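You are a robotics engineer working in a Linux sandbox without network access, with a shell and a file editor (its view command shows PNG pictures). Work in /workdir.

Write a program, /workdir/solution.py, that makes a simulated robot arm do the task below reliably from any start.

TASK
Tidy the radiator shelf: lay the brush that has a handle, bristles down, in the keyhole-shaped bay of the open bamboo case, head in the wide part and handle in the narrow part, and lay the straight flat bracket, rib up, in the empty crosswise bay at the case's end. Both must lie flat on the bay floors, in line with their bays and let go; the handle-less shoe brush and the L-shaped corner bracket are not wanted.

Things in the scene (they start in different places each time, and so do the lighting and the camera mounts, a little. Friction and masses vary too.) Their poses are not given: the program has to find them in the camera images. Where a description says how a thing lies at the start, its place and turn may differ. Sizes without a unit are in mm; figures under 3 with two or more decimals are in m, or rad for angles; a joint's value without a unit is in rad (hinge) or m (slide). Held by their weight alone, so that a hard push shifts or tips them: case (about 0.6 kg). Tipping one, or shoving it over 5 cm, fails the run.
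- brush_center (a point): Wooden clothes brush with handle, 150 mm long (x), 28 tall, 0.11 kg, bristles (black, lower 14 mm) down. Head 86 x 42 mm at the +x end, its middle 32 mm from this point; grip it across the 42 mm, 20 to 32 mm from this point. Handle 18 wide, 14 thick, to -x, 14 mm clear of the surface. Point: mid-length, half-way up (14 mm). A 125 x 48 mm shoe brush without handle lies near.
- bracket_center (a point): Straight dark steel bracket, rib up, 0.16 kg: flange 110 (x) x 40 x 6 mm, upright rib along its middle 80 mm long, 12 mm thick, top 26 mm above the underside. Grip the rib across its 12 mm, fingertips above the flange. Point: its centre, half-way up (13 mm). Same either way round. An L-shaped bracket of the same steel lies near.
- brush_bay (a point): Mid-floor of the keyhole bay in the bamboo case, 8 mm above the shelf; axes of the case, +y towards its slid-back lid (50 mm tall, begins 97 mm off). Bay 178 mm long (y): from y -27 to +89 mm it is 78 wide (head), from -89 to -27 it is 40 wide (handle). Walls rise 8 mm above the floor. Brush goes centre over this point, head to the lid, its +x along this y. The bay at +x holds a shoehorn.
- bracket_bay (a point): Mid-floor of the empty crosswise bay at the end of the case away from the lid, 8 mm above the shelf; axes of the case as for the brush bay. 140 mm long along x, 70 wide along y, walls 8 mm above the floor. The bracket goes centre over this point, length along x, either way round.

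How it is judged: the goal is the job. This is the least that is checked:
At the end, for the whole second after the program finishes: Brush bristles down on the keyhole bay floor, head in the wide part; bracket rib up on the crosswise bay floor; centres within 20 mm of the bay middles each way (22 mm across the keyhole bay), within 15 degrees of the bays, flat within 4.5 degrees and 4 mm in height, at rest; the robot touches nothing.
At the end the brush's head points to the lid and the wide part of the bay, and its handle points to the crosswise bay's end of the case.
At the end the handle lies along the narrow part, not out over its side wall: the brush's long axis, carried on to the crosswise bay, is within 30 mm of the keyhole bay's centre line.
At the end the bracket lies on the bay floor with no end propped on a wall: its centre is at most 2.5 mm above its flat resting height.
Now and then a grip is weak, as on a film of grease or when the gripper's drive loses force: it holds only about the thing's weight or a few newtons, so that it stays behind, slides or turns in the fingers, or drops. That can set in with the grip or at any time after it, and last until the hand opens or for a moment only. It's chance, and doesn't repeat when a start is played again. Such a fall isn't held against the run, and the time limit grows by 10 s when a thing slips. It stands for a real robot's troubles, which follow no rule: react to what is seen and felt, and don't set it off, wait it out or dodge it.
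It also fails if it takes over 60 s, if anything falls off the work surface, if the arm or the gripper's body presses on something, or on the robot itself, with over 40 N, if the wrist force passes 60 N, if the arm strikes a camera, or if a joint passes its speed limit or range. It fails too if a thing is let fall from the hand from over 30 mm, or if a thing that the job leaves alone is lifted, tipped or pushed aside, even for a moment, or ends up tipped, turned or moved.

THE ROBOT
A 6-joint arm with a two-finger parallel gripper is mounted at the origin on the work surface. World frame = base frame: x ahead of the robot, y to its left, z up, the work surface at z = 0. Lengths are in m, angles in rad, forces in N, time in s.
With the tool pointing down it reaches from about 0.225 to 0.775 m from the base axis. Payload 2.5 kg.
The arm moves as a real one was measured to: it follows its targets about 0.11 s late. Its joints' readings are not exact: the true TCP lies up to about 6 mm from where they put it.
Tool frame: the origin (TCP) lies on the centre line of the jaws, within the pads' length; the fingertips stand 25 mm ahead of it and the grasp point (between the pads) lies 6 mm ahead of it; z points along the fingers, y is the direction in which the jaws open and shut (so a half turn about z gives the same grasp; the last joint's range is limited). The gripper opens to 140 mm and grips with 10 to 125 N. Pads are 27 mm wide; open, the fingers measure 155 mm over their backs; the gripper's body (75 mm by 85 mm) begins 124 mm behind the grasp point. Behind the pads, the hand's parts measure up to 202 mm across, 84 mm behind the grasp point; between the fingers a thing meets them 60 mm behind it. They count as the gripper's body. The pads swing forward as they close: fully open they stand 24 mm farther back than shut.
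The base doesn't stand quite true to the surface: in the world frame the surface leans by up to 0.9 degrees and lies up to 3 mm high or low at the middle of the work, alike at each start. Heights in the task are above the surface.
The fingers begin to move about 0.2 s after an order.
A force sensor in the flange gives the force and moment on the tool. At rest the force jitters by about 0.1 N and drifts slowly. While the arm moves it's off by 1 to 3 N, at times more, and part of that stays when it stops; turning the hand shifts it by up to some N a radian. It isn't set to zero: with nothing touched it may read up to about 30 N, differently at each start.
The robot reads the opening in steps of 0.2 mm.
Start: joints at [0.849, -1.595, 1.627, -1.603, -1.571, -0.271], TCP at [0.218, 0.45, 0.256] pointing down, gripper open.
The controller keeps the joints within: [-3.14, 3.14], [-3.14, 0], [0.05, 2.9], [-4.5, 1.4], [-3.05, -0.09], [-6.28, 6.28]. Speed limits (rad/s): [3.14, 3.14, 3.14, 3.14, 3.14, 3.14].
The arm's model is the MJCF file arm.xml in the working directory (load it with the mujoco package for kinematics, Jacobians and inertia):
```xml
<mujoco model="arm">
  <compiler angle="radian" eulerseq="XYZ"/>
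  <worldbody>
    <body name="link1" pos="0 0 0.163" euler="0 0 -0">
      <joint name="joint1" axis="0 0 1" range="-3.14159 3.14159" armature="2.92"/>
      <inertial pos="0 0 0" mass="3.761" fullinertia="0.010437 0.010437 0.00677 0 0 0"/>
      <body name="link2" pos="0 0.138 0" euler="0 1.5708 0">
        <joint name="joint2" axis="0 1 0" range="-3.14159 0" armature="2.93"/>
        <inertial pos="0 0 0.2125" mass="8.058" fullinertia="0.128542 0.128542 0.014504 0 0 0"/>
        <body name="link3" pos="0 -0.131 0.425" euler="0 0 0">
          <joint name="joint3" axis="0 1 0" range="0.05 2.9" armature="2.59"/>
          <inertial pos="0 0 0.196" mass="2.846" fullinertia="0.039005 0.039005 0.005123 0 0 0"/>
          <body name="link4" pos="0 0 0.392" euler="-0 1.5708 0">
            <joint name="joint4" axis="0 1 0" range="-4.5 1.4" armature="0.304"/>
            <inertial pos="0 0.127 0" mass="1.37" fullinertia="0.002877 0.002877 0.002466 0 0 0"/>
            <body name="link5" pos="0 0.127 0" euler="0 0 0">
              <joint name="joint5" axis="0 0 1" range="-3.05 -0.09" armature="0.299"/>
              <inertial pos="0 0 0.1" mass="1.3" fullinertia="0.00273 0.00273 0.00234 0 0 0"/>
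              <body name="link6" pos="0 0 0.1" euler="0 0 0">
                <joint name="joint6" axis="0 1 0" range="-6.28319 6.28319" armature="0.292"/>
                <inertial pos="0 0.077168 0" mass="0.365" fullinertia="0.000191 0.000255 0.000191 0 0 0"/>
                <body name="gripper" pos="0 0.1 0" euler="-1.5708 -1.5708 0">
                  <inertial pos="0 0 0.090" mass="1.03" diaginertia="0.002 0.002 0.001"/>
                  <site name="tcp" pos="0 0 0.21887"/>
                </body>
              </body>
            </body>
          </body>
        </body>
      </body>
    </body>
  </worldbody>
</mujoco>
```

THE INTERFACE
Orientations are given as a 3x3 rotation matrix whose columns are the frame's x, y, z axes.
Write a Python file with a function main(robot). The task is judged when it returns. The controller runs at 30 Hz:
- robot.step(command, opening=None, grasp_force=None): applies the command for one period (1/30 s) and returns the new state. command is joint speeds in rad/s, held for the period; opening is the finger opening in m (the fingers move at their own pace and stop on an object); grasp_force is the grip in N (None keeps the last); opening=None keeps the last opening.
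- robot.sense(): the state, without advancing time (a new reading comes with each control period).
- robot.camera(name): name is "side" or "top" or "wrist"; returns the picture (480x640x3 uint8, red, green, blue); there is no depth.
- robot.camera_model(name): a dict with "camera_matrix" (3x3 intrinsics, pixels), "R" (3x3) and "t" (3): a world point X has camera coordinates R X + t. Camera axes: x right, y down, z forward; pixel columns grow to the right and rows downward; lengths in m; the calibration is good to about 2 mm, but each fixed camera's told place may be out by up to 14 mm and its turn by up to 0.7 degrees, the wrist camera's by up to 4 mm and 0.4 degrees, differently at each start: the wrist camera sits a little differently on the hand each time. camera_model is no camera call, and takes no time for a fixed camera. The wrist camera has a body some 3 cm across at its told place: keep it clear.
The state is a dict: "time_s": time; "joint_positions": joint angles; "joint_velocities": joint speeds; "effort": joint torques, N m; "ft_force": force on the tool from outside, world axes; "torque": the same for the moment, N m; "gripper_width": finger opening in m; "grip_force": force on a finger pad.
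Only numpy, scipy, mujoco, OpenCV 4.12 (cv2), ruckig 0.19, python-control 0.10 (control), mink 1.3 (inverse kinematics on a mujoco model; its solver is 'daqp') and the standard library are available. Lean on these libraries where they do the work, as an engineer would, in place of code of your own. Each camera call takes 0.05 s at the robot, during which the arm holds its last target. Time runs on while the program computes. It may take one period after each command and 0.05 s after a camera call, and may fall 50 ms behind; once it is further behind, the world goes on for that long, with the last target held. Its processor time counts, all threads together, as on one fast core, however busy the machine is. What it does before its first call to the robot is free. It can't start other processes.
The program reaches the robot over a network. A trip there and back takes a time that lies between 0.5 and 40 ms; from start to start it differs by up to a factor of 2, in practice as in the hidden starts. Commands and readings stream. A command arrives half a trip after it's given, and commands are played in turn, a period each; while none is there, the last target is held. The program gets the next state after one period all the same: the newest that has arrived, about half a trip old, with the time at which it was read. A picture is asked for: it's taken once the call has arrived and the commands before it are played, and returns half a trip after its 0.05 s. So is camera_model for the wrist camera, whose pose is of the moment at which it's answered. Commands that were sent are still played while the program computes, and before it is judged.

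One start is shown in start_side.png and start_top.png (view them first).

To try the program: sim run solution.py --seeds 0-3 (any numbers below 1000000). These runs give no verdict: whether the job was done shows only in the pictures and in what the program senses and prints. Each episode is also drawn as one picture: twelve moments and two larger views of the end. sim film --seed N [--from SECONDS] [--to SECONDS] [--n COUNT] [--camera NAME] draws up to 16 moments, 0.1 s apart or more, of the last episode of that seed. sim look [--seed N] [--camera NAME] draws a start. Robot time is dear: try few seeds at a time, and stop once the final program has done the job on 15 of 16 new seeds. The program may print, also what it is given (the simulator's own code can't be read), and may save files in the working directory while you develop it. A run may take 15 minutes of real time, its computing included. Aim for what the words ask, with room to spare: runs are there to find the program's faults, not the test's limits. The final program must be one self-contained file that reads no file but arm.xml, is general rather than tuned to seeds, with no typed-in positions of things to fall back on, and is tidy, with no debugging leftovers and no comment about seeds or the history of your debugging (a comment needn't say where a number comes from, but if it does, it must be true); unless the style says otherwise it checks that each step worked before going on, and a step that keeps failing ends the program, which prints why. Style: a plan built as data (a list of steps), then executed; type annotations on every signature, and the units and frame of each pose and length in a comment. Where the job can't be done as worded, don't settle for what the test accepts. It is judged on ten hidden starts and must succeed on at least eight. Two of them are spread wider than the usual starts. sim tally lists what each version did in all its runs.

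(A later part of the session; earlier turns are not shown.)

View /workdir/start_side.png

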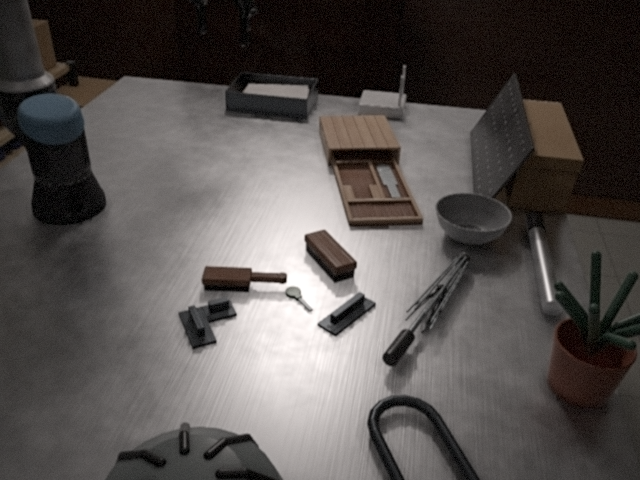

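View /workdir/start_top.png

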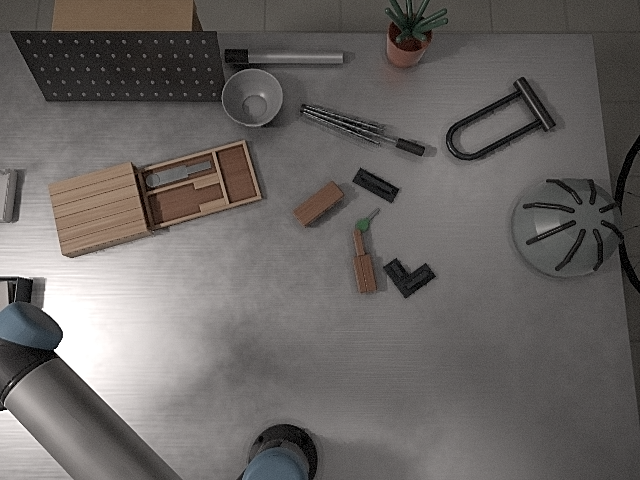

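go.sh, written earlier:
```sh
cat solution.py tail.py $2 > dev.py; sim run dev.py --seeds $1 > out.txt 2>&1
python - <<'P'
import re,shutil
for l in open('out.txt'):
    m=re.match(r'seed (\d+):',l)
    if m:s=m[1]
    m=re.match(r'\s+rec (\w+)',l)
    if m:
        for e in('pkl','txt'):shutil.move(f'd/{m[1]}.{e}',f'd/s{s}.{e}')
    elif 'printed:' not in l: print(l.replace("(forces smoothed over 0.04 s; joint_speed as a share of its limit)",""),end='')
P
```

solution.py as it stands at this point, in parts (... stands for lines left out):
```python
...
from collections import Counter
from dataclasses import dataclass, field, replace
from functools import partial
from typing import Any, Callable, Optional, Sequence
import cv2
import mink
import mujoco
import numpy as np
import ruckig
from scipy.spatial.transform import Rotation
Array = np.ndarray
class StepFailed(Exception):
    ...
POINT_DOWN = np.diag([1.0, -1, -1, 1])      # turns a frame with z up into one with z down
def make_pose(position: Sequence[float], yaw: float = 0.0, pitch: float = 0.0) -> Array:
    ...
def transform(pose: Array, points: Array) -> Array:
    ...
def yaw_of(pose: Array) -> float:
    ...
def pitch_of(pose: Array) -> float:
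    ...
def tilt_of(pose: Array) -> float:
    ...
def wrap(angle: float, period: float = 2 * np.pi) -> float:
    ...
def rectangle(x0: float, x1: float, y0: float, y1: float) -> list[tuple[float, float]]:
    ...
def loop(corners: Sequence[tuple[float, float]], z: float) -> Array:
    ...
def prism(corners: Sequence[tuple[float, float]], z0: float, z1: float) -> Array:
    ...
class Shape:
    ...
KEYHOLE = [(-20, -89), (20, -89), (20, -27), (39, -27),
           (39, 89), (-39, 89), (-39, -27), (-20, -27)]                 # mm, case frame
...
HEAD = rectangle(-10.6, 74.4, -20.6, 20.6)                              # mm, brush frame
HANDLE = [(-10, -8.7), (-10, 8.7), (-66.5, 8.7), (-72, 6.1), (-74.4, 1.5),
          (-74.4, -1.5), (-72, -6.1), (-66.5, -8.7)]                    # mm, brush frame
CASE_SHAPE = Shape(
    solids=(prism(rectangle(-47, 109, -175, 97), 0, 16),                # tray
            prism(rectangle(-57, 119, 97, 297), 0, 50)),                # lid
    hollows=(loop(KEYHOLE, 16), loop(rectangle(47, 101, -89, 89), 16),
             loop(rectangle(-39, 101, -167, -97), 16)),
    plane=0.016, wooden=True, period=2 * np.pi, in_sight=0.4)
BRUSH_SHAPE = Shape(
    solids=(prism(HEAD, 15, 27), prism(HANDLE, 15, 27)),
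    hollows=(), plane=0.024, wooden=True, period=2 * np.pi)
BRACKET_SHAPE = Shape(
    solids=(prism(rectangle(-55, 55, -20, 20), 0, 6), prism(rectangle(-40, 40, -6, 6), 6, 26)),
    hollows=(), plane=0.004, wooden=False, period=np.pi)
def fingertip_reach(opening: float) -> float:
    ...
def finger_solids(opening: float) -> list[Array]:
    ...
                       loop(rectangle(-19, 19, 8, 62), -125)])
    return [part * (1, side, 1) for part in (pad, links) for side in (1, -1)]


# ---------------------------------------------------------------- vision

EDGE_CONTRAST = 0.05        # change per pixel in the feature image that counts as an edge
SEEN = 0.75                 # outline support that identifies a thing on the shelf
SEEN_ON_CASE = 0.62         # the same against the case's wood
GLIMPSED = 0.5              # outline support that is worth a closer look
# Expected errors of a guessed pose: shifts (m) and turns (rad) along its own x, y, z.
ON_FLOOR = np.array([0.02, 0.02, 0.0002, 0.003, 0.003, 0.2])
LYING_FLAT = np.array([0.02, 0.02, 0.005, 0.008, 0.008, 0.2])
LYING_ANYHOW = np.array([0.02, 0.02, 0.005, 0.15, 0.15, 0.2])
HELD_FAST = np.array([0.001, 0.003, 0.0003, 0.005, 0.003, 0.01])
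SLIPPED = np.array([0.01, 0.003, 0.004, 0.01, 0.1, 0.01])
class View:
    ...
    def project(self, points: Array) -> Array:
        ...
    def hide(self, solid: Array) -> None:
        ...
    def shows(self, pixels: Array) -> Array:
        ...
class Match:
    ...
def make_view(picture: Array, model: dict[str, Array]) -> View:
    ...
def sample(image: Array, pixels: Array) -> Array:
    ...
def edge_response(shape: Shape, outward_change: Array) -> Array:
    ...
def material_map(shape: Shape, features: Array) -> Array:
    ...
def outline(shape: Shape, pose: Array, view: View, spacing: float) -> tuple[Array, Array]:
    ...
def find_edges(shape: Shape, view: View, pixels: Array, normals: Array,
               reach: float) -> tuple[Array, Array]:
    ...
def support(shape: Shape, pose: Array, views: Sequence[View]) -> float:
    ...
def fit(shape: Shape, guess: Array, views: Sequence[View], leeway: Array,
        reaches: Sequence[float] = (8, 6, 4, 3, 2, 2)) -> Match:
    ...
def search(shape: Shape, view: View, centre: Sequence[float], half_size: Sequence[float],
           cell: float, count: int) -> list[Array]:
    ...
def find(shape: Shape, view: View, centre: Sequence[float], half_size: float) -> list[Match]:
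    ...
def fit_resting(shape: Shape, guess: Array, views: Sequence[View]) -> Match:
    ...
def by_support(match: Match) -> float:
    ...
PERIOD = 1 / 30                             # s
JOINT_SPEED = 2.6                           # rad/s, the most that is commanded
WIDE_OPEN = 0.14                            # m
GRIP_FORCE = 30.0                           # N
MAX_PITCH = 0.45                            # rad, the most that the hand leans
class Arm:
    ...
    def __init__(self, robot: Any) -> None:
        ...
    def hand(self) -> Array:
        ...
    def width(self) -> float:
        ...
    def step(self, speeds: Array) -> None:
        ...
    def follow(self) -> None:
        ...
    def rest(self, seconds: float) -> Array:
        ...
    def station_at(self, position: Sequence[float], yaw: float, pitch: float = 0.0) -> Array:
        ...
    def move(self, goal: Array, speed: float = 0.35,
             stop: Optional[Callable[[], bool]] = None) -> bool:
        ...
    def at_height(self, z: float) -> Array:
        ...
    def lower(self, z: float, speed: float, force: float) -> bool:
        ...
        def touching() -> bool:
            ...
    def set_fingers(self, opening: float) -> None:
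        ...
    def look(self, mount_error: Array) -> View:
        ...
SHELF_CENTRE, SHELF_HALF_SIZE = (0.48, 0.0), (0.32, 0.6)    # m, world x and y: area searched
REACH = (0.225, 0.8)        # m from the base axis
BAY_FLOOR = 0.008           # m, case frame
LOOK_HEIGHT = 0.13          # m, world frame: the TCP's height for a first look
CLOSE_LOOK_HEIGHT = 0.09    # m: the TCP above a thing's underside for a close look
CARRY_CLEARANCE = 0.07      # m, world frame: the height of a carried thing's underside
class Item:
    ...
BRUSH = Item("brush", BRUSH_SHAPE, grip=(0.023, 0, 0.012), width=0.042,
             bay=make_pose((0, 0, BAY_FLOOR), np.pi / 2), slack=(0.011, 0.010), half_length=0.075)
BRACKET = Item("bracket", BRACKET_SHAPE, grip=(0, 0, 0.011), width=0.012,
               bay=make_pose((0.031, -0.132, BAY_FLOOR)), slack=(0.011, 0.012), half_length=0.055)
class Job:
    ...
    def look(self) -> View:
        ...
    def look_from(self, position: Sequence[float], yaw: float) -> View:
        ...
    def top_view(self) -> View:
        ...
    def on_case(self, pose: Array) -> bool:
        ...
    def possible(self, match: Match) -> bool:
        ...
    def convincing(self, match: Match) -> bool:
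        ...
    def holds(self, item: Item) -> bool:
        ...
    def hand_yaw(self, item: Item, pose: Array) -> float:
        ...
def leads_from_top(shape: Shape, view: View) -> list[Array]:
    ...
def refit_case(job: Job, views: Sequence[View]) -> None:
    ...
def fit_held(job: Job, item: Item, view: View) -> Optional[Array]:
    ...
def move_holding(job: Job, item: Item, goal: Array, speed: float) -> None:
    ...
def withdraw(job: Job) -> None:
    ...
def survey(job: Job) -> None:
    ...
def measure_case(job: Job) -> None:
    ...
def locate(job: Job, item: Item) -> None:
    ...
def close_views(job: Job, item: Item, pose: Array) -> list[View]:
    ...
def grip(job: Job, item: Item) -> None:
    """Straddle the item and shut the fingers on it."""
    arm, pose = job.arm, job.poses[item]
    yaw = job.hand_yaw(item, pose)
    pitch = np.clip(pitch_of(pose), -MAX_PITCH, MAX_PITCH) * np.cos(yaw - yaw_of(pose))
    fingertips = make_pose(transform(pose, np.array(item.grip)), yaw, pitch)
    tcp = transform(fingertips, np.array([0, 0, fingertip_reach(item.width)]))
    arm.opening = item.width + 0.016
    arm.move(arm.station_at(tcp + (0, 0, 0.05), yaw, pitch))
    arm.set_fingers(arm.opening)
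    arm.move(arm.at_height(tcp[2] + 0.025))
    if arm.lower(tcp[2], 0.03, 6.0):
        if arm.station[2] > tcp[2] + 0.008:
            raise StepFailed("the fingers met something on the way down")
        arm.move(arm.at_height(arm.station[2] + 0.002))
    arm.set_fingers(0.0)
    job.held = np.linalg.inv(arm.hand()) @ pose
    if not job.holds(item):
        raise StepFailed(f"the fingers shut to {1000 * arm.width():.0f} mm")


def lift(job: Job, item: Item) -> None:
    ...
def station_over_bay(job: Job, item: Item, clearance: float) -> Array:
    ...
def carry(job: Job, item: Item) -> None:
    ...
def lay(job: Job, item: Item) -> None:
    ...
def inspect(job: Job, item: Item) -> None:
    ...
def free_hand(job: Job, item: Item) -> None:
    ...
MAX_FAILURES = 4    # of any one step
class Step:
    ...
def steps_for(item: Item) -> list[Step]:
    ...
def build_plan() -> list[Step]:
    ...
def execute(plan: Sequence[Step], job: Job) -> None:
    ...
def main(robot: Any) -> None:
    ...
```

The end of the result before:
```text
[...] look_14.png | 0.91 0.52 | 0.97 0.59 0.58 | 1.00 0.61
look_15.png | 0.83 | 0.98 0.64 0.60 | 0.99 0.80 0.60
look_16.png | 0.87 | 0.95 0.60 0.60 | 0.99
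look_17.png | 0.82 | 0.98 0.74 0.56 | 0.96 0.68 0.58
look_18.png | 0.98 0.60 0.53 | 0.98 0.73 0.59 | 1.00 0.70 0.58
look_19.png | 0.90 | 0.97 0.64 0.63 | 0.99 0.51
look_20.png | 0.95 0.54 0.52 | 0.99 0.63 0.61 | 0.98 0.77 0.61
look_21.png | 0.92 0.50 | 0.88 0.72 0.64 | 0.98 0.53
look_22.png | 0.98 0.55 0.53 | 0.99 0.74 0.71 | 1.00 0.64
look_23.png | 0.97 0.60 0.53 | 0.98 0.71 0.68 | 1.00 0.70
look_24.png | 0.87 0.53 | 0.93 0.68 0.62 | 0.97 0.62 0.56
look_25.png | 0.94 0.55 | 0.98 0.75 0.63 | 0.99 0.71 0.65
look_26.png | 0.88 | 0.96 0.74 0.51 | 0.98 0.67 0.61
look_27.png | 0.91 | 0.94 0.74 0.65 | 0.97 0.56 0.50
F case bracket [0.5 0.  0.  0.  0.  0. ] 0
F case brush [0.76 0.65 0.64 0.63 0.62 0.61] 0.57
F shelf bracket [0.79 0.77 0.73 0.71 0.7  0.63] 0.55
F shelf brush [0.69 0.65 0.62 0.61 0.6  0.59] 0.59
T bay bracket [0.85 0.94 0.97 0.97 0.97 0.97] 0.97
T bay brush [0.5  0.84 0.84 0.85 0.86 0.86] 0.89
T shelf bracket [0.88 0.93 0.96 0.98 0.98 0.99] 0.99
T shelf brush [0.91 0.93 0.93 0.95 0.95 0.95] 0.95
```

```bash
cd /workdir; sed -i 's/^SEEN = 0.75 /SEEN = 0.8  /; s/tcp + (0, 0, 0.05)/tcp + (0, 0, 0.06)/' solution.py; awk 'length>100' solution.py; sed -n '/- the job/,/- the plan/p' solution.py; sim run solution.py --seeds 100-103 | sed 's/(forces.*limit)//'
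```

```text
# ---------------------------------------------------------------- the job

SHELF_CENTRE, SHELF_HALF_SIZE = (0.48, 0.0), (0.32, 0.6)    # m, world x and y: area searched
REACH = (0.225, 0.8)        # m from the base axis
BAY_FLOOR = 0.008           # m, case frame
LOOK_HEIGHT = 0.13          # m, world frame: the TCP's height for a first look
CLOSE_LOOK_HEIGHT = 0.09    # m: the TCP above a thing's underside for a close look
CARRY_CLEARANCE = 0.07      # m, world frame: the height of a carried thing's underside


@dataclass(frozen=True, eq=False)
class Item:
    """A thing to put away, and where it goes."""
    name: str
    shape: Shape
    grip: tuple[float, float, float]    # m, own frame: the point between the fingertips
    width: float                        # m, between the pads
    bay: Array                          # pose (m, case frame) when put away
    slack: tuple[float, float]          # m, along and across: accepted offset of either end
    half_length: float                  # m


BRUSH = Item("brush", BRUSH_SHAPE, grip=(0.023, 0, 0.012), width=0.042,
             bay=make_pose((0, 0, BAY_FLOOR), np.pi / 2), slack=(0.011, 0.010), half_length=0.075)
BRACKET = Item("bracket", BRACKET_SHAPE, grip=(0, 0, 0.011), width=0.012,
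               bay=make_pose((0.031, -0.132, BAY_FLOOR)), slack=(0.011, 0.012), half_length=0.055)


@dataclass
class Job:
    """What is known so far. Poses are in m, world frame, unless marked."""
    arm: Arm
    home: Array                                                     # station clear of the top view
    case: Array = field(default_factory=lambda: np.eye(4))
    mount_error: Array = field(default_factory=lambda: np.zeros(3))  # m, tool frame
    leads: dict[Item, list[Array]] = field(default_factory=dict)    # poses worth a look, best first
    poses: dict[Item, Array] = field(default_factory=dict)          # as last measured
    held: Array = field(default_factory=lambda: np.eye(4))          # gripped thing, m, tool frame

    def look(self) -> View:
        """Wrist view from where the hand is."""
        return self.arm.look(self.mount_error)

    def look_from(self, position: Sequence[float], yaw: float) -> View:
        """Wrist view with the open hand at a position and yaw (m and rad, world frame)."""
        self.arm.opening = WIDE_OPEN
        self.arm.move(self.arm.station_at(position, yaw))
        return self.look()

    def top_view(self) -> View:
        """View from the top camera, with the arm out of its way."""
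        self.arm.move(self.home)
        self.arm.rest(0.1)
        return make_view(self.arm.robot.camera("top"), self.arm.robot.camera_model("top"))

    def on_case(self, pose: Array) -> bool:
        """Whether a thing at a pose (m, world frame) has its centre over the case."""
        place = transform(np.linalg.inv(self.case), pose[:3, 3])[:2]
        return any(np.all((solid[:, :2].min(axis=0) < place) & (place < solid[:, :2].max(axis=0)))
                   for solid in CASE_SHAPE.solids)

    def possible(self, match: Match) -> bool:
        """Whether a match could be the thing; one sunk into the case or shelf is not."""
        lowest = self.case[2, 3] - (0 if self.on_case(match.pose) else 0.025)   # m, world frame
        return match.support > GLIMPSED and match.pose[2, 3] > lowest

    def convincing(self, match: Match) -> bool:
        """Whether a match is good enough, for the background it has, to be the thing."""
        needed = SEEN_ON_CASE if self.on_case(match.pose) else SEEN
        return self.possible(match) and match.support > needed

    def holds(self, item: Item) -> bool:
        """Whether the fingers are shut on something as wide as the item."""
        return self.arm.opening == 0 and abs(self.arm.width() - item.width) < 0.005

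    def hand_yaw(self, item: Item, pose: Array) -> float:
        """Tool yaw (rad, world frame) for the item at a pose (m, world frame): the camera
        is over the brush's handle, or over the bracket's handier end."""
        now = self.arm.station[3]
        return now + wrap(yaw_of(pose) + np.pi - now, item.shape.period)


def leads_from_top(shape: Shape, view: View) -> list[Array]:
    """Distinct poses (m, world frame) within reach that resemble the shape, best first."""
    cell = 0.004 if shape.hollows else 0.003
    matches = [fit(shape, guess, [view], LYING_FLAT, (4, 3, 3, 2, 2))
               for guess in search(shape, view, SHELF_CENTRE, SHELF_HALF_SIZE, cell, 10)]
    leads: list[Array] = []
    for match in sorted(matches, key=by_support, reverse=True):
        place = match.pose[:2, 3]
        if (match.support > GLIMPSED and REACH[0] < np.linalg.norm(place) < REACH[1]
                and all(np.linalg.norm(place - lead[:2, 3]) > 0.06 for lead in leads)):
            leads.append(match.pose)
    return leads[:3]


def refit_case(job: Job, views: Sequence[View]) -> None:
    """Bring the case's pose up to date, if the views show it well enough."""
    match = fit(CASE_SHAPE, job.case, views, LYING_FLAT)
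    if match.support > SEEN_ON_CASE:
        job.case = match.pose


def fit_held(job: Job, item: Item, view: View) -> Optional[Array]:
    """The gripped item's pose (m, tool frame), or None if the view doesn't show it."""
    hand, shape = job.arm.hand(), replace(item.shape, in_sight=0.4)
    fast = fit(shape, hand @ job.held, [view], HELD_FAST)
    unpivot = make_pose(np.negative(item.grip))
    swings = [make_pose(item.grip, 0, pitch) @ unpivot for pitch in np.linspace(-0.75, 0.75, 7)]
    slipped = max((fit(shape, hand @ job.held @ swing, [view], SLIPPED) for swing in swings),
                  key=by_support)
    rise = (slipped.pose - fast.pose)[2] @ (*item.grip, 1)      # m; things don't slip upwards
    best = slipped if slipped.support > fast.support + 0.15 and rise < 0.003 else fast
    return np.linalg.inv(hand) @ best.pose if best.support > SEEN_ON_CASE else None


def move_holding(job: Job, item: Item, goal: Array, speed: float) -> None:
    """Take the item to a station at `speed` (m/s); if it is lost, note where."""
    lost = job.arm.move(goal, speed, lambda: not job.holds(item))
    job.leads[item] = [job.arm.hand() @ job.held]
    if lost:
        raise StepFailed("it slipped out of the fingers")


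def withdraw(job: Job) -> None:
    """Open the fingers just clear of what is between them, and rise."""
    arm = job.arm
    if arm.opening == 0:
        arm.set_fingers(min(arm.width() + 0.012, WIDE_OPEN))
    arm.move(arm.at_height(max(arm.station[2], CLOSE_LOOK_HEIGHT + BAY_FLOOR)), 0.2)


def survey(job: Job) -> None:
    """Find the case and the items roughly with the top camera."""
    view = job.top_view()
    cases = leads_from_top(CASE_SHAPE, view)
    if not cases:
        raise StepFailed("the top camera doesn't show the case")
    job.case = cases[0]
    job.leads = {item: leads_from_top(item.shape, view) for item in (BRUSH, BRACKET)}


def measure_case(job: Job) -> None:
    """Measure the case at two turns of the hand. What it seems to move by between them
    gives the wrist camera's offset from its told place."""
    job.mount_error = np.zeros(3)
    above = np.r_[transform(job.case, np.array([0.02, -0.03, 0]))[:2], LOOK_HEIGHT]
    poses, hands = [], []
    for turn in (1.1, -1.1):        # rad from the case's x axis
        view = job.look_from(above, yaw_of(job.case) + turn)
        match = find(CASE_SHAPE, view, job.case[:2, 3], 0.04)[0]
        if match.support < SEEN_ON_CASE:
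            raise StepFailed("the wrist camera doesn't show the case")
        poses.append(match.pose)
        hands.append(job.arm.hand()[:2, :2])
    error = np.linalg.solve(hands[0] - hands[1], poses[1][:2, 3] - poses[0][:2, 3])
    if np.linalg.norm(error) > 0.012:
        raise StepFailed("the two views of the case disagree")
    job.mount_error = np.r_[error, 0]
    job.case = make_pose(np.r_[hands[1] @ error, 0]) @ poses[1]


def locate(job: Job, item: Item) -> None:
    """Identify the item with the wrist camera and measure it from two viewpoints."""
    if not job.leads[item]:
        job.leads[item] = leads_from_top(item.shape, job.top_view())
    while job.leads[item]:
        lead = job.leads[item].pop(0)
        view = job.look_from(np.r_[lead[:2, 3], LOOK_HEIGHT], job.hand_yaw(item, lead))
        match = next(filter(job.possible, find(item.shape, view, lead[:2, 3], 0.11)), None)
        if match:
            match = fit_resting(item.shape, match.pose, close_views(job, item, match.pose))
            if job.convincing(match):
                job.poses[item], job.leads[item] = match.pose, [match.pose]
                return
    raise StepFailed("the wrist camera doesn't show it lying the right way up")


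def close_views(job: Job, item: Item, pose: Array) -> list[View]:
    """Wrist views from either side of the item, thought to be at a pose (m, world frame)."""
    yaw = job.hand_yaw(item, pose)
    above = make_pose(pose[:3, 3] + (0, 0, CLOSE_LOOK_HEIGHT), yaw)
    return [job.look_from(transform(above, np.array([-0.02, side, 0])), yaw)
            for side in (0.04, -0.015)]


def grip(job: Job, item: Item) -> None:
    """Straddle the item and shut the fingers on it."""
    arm, pose = job.arm, job.poses[item]
    yaw = job.hand_yaw(item, pose)
    pitch = np.clip(pitch_of(pose), -MAX_PITCH, MAX_PITCH) * np.cos(yaw - yaw_of(pose))
    fingertips = make_pose(transform(pose, np.array(item.grip)), yaw, pitch)
    tcp = transform(fingertips, np.array([0, 0, fingertip_reach(item.width)]))
    arm.opening = item.width + 0.016
    arm.move(arm.station_at(tcp + (0, 0, 0.06), yaw, pitch))
    arm.set_fingers(arm.opening)
    arm.move(arm.at_height(tcp[2] + 0.025))
    if arm.lower(tcp[2], 0.03, 6.0):
        if arm.station[2] > tcp[2] + 0.008:
            raise StepFailed("the fingers met something on the way down")
        arm.move(arm.at_height(arm.station[2] + 0.002))
    arm.set_fingers(0.0)
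    job.held = np.linalg.inv(arm.hand()) @ pose
    if not job.holds(item):
        raise StepFailed(f"the fingers shut to {1000 * arm.width():.0f} mm")


def lift(job: Job, item: Item) -> None:
    """Raise the item and see that it has come along as it was gripped."""
    height = CARRY_CLEARANCE + item.grip[2] + fingertip_reach(item.width)
    move_holding(job, item, job.arm.at_height(max(height, job.arm.station[2] + 0.03)), 0.12)
    held = fit_held(job, item, job.look())
    if held is not None:
        shift = np.linalg.inv(job.held) @ held
        job.held = held
        if abs(pitch_of(shift)) > 0.2 or shift[2, 3] < -0.008:
            raise StepFailed("it slid or turned in the fingers")


def station_over_bay(job: Job, item: Item, clearance: float) -> Array:
    """The station that holds the item level, `clearance` (m) above its bay's floor."""
    bay = job.case @ item.bay
    yaw = job.hand_yaw(item, bay)
    target = make_pose(bay[:3, 3] + (0, 0, clearance), yaw + np.pi)
    ideal = target @ np.linalg.inv(job.held)
    pitch = float(np.clip(pitch_of(ideal), -MAX_PITCH, MAX_PITCH))
    offset = (make_pose((0, 0, 0), yaw, pitch) @ POINT_DOWN @ job.held)[:3, 3]
    return job.arm.station_at(target[:3, 3] - offset, yaw, pitch)


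def carry(job: Job, item: Item) -> None:
    """Take the item over its bay, and there measure it and the case in one picture."""
    goal = station_over_bay(job, item, CARRY_CLEARANCE - BAY_FLOOR)
    goal[2] = max(goal[2], job.arm.station[2])
    move_holding(job, item, goal, 0.25)
    view = job.look()
    held = fit_held(job, item, view)
    if held is not None:
        job.held = held
    for solid in item.shape.solids:
        view.hide(transform(job.arm.hand() @ job.held, solid))
    refit_case(job, [view])


def lay(job: Job, item: Item) -> None:
    """Lower the item until the bay's floor is felt, and let go."""
    arm = job.arm
    move_holding(job, item, station_over_bay(job, item, 0.028), 0.15)
    floor = station_over_bay(job, item, 0.0)[2]
    landed = arm.lower(floor + 0.006, 0.03, 8.0) or arm.lower(floor - 0.007, 0.01, 5.0)
    kept = job.holds(item)
    withdraw(job)
    if not (landed and kept):
        print(f"{item.name}: no firm landing was felt; the inspection will tell")


def inspect(job: Job, item: Item) -> None:
    """See that the item's outline lies on its bay's floor, clear of the walls, which leaves
    nothing to prop it up."""
    views = close_views(job, item, job.case @ item.bay)
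    refit_case(job, views)
    bay = job.case @ item.bay
    job.leads[item] = [bay]
    guesses = [bay] + [make_pose((*found.pose[:2, 3], bay[2, 3]), yaw_of(found.pose))
                       for found in find(item.shape, views[-1], bay[:2, 3], 0.025)[:2]
                       if job.possible(found)]
    match = max((fit(item.shape, guess, views, ON_FLOOR) for guess in guesses), key=by_support)
    if not job.convincing(match):
        raise StepFailed("it isn't seen lying flat in its bay")
    offset = np.linalg.inv(bay) @ match.pose
    along, across = offset[:2, 3]
    turn = wrap(yaw_of(offset), item.shape.period)
    report = (f"{1000 * along:.1f} mm along, {1000 * across:.1f} mm across, "
              f"turned {np.degrees(turn):.1f} degrees")
    if abs(along) > item.slack[0] or abs(across) + item.half_length * abs(turn) > item.slack[1]:
        raise StepFailed(f"it lies off its place: {report}")
    print(f"The {item.name} is in its bay: {report}.")


def free_hand(job: Job, item: Item) -> None:
    """After a failure: set down whatever is still in the fingers, open them and rise."""
    arm = job.arm
    if arm.opening == 0:
        arm.set_fingers(0.0)
        if arm.width() > 0.003:
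            lowest = min(job.poses[item][2, 3], job.case[2, 3]) + fingertip_reach(0.0) + 0.006
            arm.lower(min(lowest, arm.station[2]), 0.03, 6.0)
    withdraw(job)


# ---------------------------------------------------------------- the plan
seed 100: ran (48.53 s, 2.3 s of it while the program computed)
  peaks : {'wrist_N': 10.99, 'joint_speed': 0.65}
  printed:
    The brush is in its bay: 1.2 mm along, 0.3 mm across, turned 0.7 degrees.
    28.4 s: 'lift the bracket' failed: it slipped out of the fingers
    The bracket is in its bay: 0.4 mm along, 0.5 mm across, turned -0.2 degrees.
    The brush is in its bay: 1.4 mm along, -0.2 mm across, turned 0.4 degrees.
    The brush and the bracket are put away.
seed 101: ran (40.65 s, 2.42 s of it while the program computed)
  peaks : {'wrist_N': 13.29, 'joint_speed': 0.71}
  printed:
    The brush is in its bay: 0.8 mm along, 0.3 mm across, turned 0.3 degrees.
    The bracket is in its bay: 1.4 mm along, -1.1 mm across, turned 0.6 degrees.
    The brush is in its bay: 0.7 mm along, 0.3 mm across, turned 0.2 degrees.
    The brush and the bracket are put away.
seed 102: ran (43.17 s, 2.38 s of it while the program computed)
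  peaks : {'wrist_N': 16.81, 'joint_speed': 0.7}
  printed:
    The brush is in its bay: 2.3 mm along, -0.4 mm across, turned 0.3 degrees.
    The bracket is in its bay: 1.2 mm along, -1.0 mm across, turned 0.4 degrees.
    The brush is in its bay: 1.7 mm along, -0.8 mm across, turned 0.2 degrees.
    The brush and the bracket are put away.
seed 103: ran (40.92 s, 2.38 s of it while the program computed)
  peaks : {'wrist_N': 11.59, 'joint_speed': 0.68}
  printed:
    The brush is in its bay: 0.8 mm along, -0.6 mm across, turned 0.2 degrees.
    The bracket is in its bay: 1.1 mm along, -0.9 mm across, turned -0.4 degrees.
    The brush is in its bay: 0.9 mm along, -0.5 mm across, turned 0.2 degrees.
    The brush and the bracket are put away.
seed 100 drawn, picture: /workdir/pics/film_23_100.png
seed 101 drawn, picture: /workdir/pics/film_23_101.png
seed 102 drawn, picture: /workdir/pics/film_23_102.png
seed 103 drawn, picture: /workdir/pics/film_23_103.png
4 run
```

View /workdir/pics/film_23_100.png

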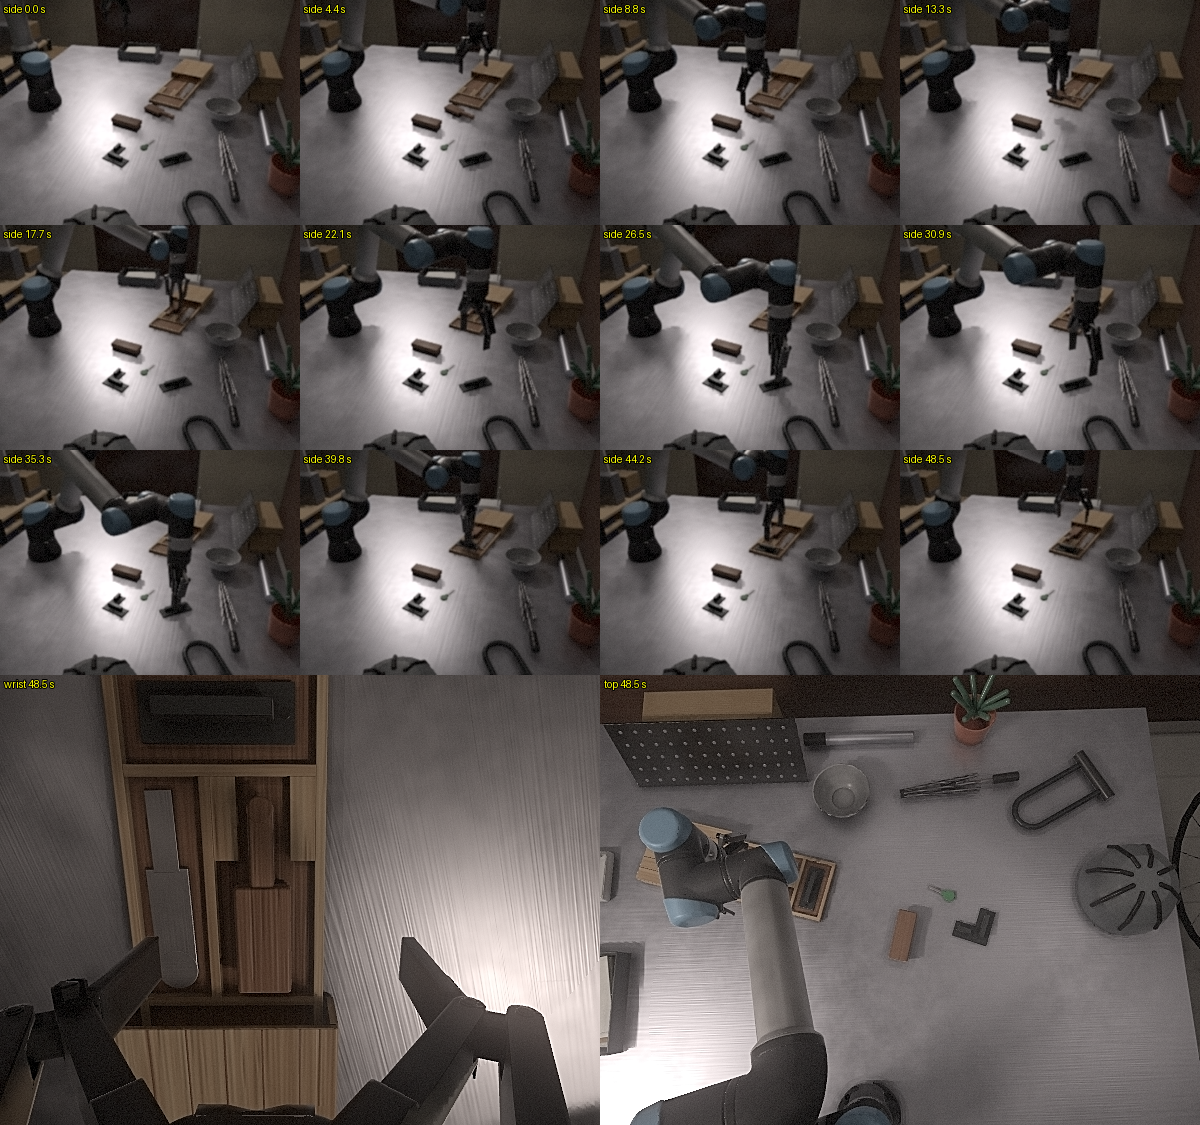

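```bash
cd /workdir; sim run solution.py --seeds 104-109 | sed 's/(forces.*limit)//' | grep -v -e printed: -e drawn
```

```text
seed 104: ran (42.26 s, 2.52 s of it while the program computed)
  peaks : {'wrist_N': 10.04, 'joint_speed': 0.57}
    The brush is in its bay: 0.3 mm along, 0.2 mm across, turned -0.1 degrees.
    The bracket is in its bay: 0.2 mm along, 0.3 mm across, turned -0.0 degrees.
    The brush is in its bay: 0.5 mm along, 0.0 mm across, turned -0.1 degrees.
    The brush and the bracket are put away.
seed 105: ran (41.13 s, 2.38 s of it while the program computed)
  peaks : {'wrist_N': 11.58, 'joint_speed': 0.57}
    The brush is in its bay: 0.1 mm along, -0.4 mm across, turned -0.1 degrees.
    The bracket is in its bay: -0.1 mm along, -0.3 mm across, turned 0.4 degrees.
    The brush is in its bay: -0.2 mm along, -0.4 mm across, turned -0.1 degrees.
    The brush and the bracket are put away.
seed 106: ran (40.61 s, 2.52 s of it while the program computed)
  peaks : {'wrist_N': 15.27, 'joint_speed': 0.57}
    The brush is in its bay: 0.0 mm along, -1.0 mm across, turned -0.7 degrees.
    The bracket is in its bay: -0.1 mm along, -1.2 mm across, turned -1.5 degrees.
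    The brush is in its bay: 0.3 mm along, -0.7 mm across, turned -0.7 degrees.
    The brush and the bracket are put away.
seed 107: ran (41.95 s, 2.58 s of it while the program computed)
  peaks : {'wrist_N': 13.24, 'joint_speed': 0.57}
    The brush is in its bay: 0.4 mm along, -0.8 mm across, turned 0.2 degrees.
    The bracket is in its bay: 0.1 mm along, -0.5 mm across, turned 0.4 degrees.
    The brush is in its bay: 0.4 mm along, -0.6 mm across, turned 0.3 degrees.
    The brush and the bracket are put away.
seed 108: ran (42.14 s, 2.23 s of it while the program computed)
  peaks : {'wrist_N': 8.2, 'joint_speed': 0.57}
    The brush is in its bay: 0.7 mm along, -0.4 mm across, turned -0.3 degrees.
    The bracket is in its bay: 0.3 mm along, -0.2 mm across, turned 0.3 degrees.
    The brush is in its bay: 0.7 mm along, -0.5 mm across, turned -0.3 degrees.
    The brush and the bracket are put away.
seed 109: ran (40.3 s, 2.33 s of it while the program computed)
  peaks : {'wrist_N': 19.99, 'joint_speed': 0.71}
    The brush is in its bay: 0.7 mm along, -0.6 mm across, turned 0.6 degrees.
    The bracket is in its bay: 1.3 mm along, -1.2 mm across, turned -0.3 degrees.
    The brush is in its bay: 0.5 mm along, -0.8 mm across, turned 0.6 degrees.
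    The brush and the bracket are put away.
6 run
```

```bash
cd /workdir; sim run solution.py --seeds 110-115 | sed 's/(forces.*limit)//' | grep -v -e printed: -e drawn
python - <<'E'
import cv2,glob,numpy as np
I=[];J=[]
for s in range(100,116):
    im=cv2.imread(sorted(glob.glob(f'pics/film_*_{s}.png'))[-1]);a=im[675:1045,80:380].copy();cv2.putText(a,str(s),(240,20),0,.7,(0,255,255),2);I.append(a)
    J.append(np.hstack([im[:225,:300],im[450:675,900:]]))
cv2.imwrite('m.jpg',np.vstack([np.hstack(I[i:i+4]) for i in range(0,16,4)]))
J+=[J[0]*0]*2
cv2.imwrite('m2.jpg',np.vstack([np.hstack(J[i:i+3]) for i in range(0,18,3)]))
E
sim tally
```

View /workdir/m.jpg

View /workdir/m2.jpg

```text
seed 110: ran (43.17 s, 2.23 s of it while the program computed)
  peaks : {'wrist_N': 10.18, 'joint_speed': 0.57}
    The brush is in its bay: 0.0 mm along, -0.1 mm across, turned 0.3 degrees.
    The bracket is in its bay: -0.3 mm along, 0.1 mm across, turned 0.1 degrees.
    The brush is in its bay: 0.3 mm along, -0.2 mm across, turned 0.2 degrees.
    The brush and the bracket are put away.
seed 111: ran (41.65 s, 2.28 s of it while the program computed)
  peaks : {'wrist_N': 9.99, 'joint_speed': 0.67}
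    The brush is in its bay: 0.5 mm along, -0.2 mm across, turned 0.1 degrees.
    The bracket is in its bay: 1.4 mm along, -0.8 mm across, turned 0.2 degrees.
    The brush is in its bay: 0.4 mm along, -0.3 mm across, turned -0.0 degrees.
    The brush and the bracket are put away.
seed 112: ran (40.55 s, 2.35 s of it while the program computed)
  peaks : {'wrist_N': 14.82, 'joint_speed': 0.78}
    The brush is in its bay: 0.4 mm along, -0.0 mm across, turned -0.0 degrees.
    The bracket is in its bay: 1.9 mm along, -1.1 mm across, turned 0.2 degrees.
    The brush is in its bay: 0.7 mm along, -0.0 mm across, turned -0.0 degrees.
    The brush and the bracket are put away.
seed 113: ran (40.21 s, 2.3 s of it while the program computed)
  peaks : {'wrist_N': 14.38, 'joint_speed': 0.77}
    The brush is in its bay: 0.3 mm along, 0.1 mm across, turned -0.2 degrees.
    The bracket is in its bay: 1.0 mm along, -1.6 mm across, turned -0.2 degrees.
    The brush is in its bay: 0.4 mm along, 0.3 mm across, turned -0.2 degrees.
    The brush and the bracket are put away.
seed 114: ran (40.48 s, 2.19 s of it while the program computed)
  peaks : {'wrist_N': 11.36, 'joint_speed': 0.57}
    The brush is in its bay: -0.4 mm along, 0.3 mm across, turned -0.2 degrees.
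    The bracket is in its bay: -0.0 mm along, -0.0 mm across, turned -0.4 degrees.
    The brush is in its bay: -0.1 mm along, 0.3 mm across, turned -0.2 degrees.
    The brush and the bracket are put away.
seed 115: ran (41.44 s, 2.23 s of it while the program computed)
  peaks : {'wrist_N': 9.29, 'joint_speed': 0.57}
    The brush is in its bay: -0.0 mm along, -0.9 mm across, turned 0.1 degrees.
    The bracket is in its bay: -0.7 mm along, -0.2 mm across, turned -0.1 degrees.
    The brush is in its bay: 0.4 mm along, -0.6 mm across, turned 0.1 degrees.
    The brush and the bracket are put away.
6 run
version 1, probe.py: 1 runs, on seeds 1; peak wrist force 0 N, highest fall 0 mm, largest shift of a thing to be left alone 0 mm
version 2, probe.py: 4 runs, on seeds 0-3; peak wrist force 2 N, highest fall 0 mm, largest shift of a thing to be left alone 0 mm
version 3, dev.py: 2 runs, on seeds 0-1; peak wrist force 11 N, highest fall 0 mm, largest shift of a thing to be left alone 0 mm
version 4, dev.py: 4 runs, on seeds 1,15,18,22; peak wrist force 13 N, highest fall 0 mm, largest shift of a thing to be left alone 0 mm
version 5, dev.py: 4 runs, on seeds 2-5; peak wrist force 14 N, highest fall 48 mm, largest shift of a thing to be left alone 0 mm
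version 6, dev.py: 4 runs, on seeds 5-8; peak wrist force 17 N, highest fall 48 mm, largest shift of a thing to be left alone 1 mm
version 7, solution.py as it stands: 16 runs, on seeds 100-115; peak wrist force 20 N, highest fall 0 mm, largest shift of a thing to be left alone 0 mm
```

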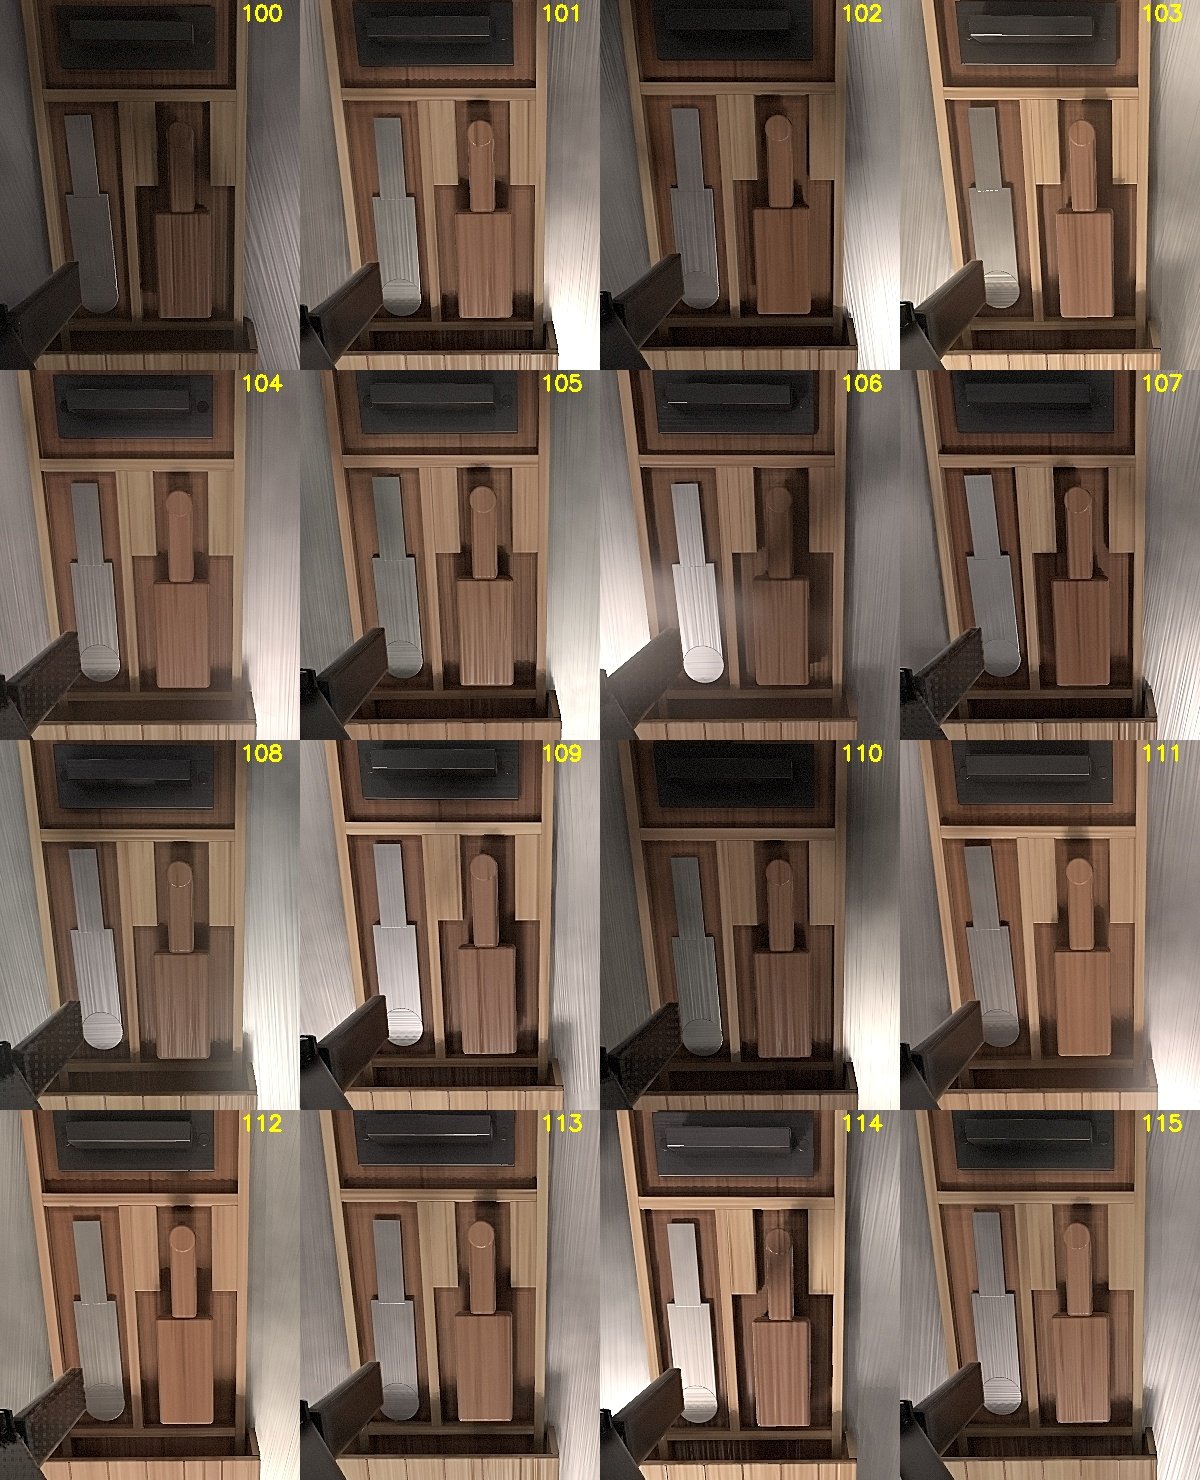

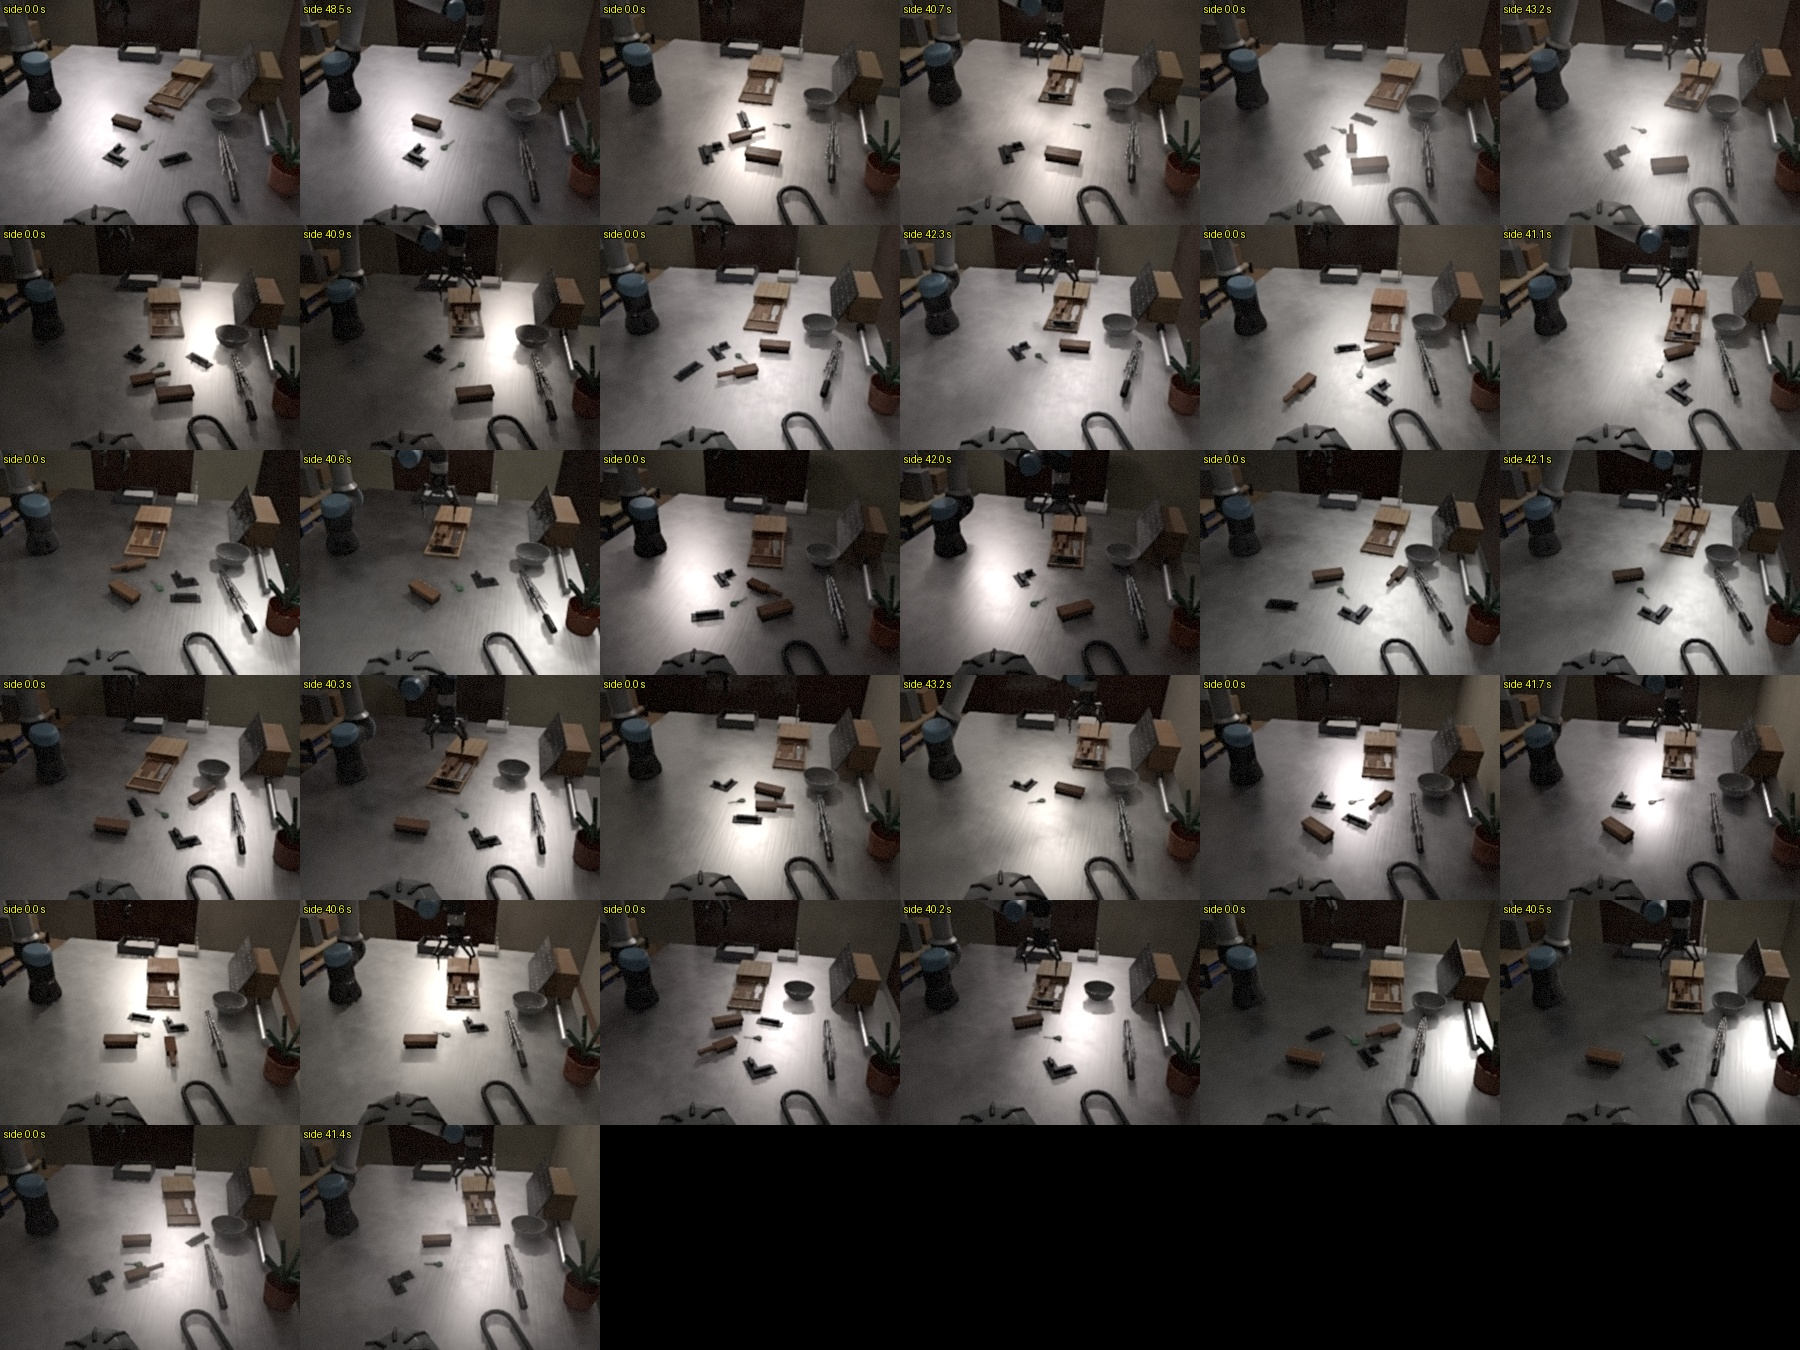

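```bash
cd /workdir; python - <<'E'
import ast
t=ast.parse(open('solution.py').read())
print('unannotated:',[f.name for f in ast.walk(t) if isinstance(f,ast.FunctionDef) and (f.returns is None or any(a.annotation is None and a.arg!='self' for a in f.args.args))])
E
grep -n -i -E "seed|debug|pickle|open\(" solution.py; rm -rf d __pycache__ probe.py part1.py r.py t[1-7].py dbg.py dev.py tail.py inj.py show.py zoom.py go.sh out.txt m.png m2.png m.jpg m2.jpg; ls; sim tally | tail -1
```

```text
unannotated: []
arm.xml
pics
solution.py
start_side.png
start_top.png
version 7, solution.py as it stands: 16 runs, on seeds 100-115; peak wrist force 20 N, highest fall 0 mm, largest shift of a thing to be left alone 0 mm
```

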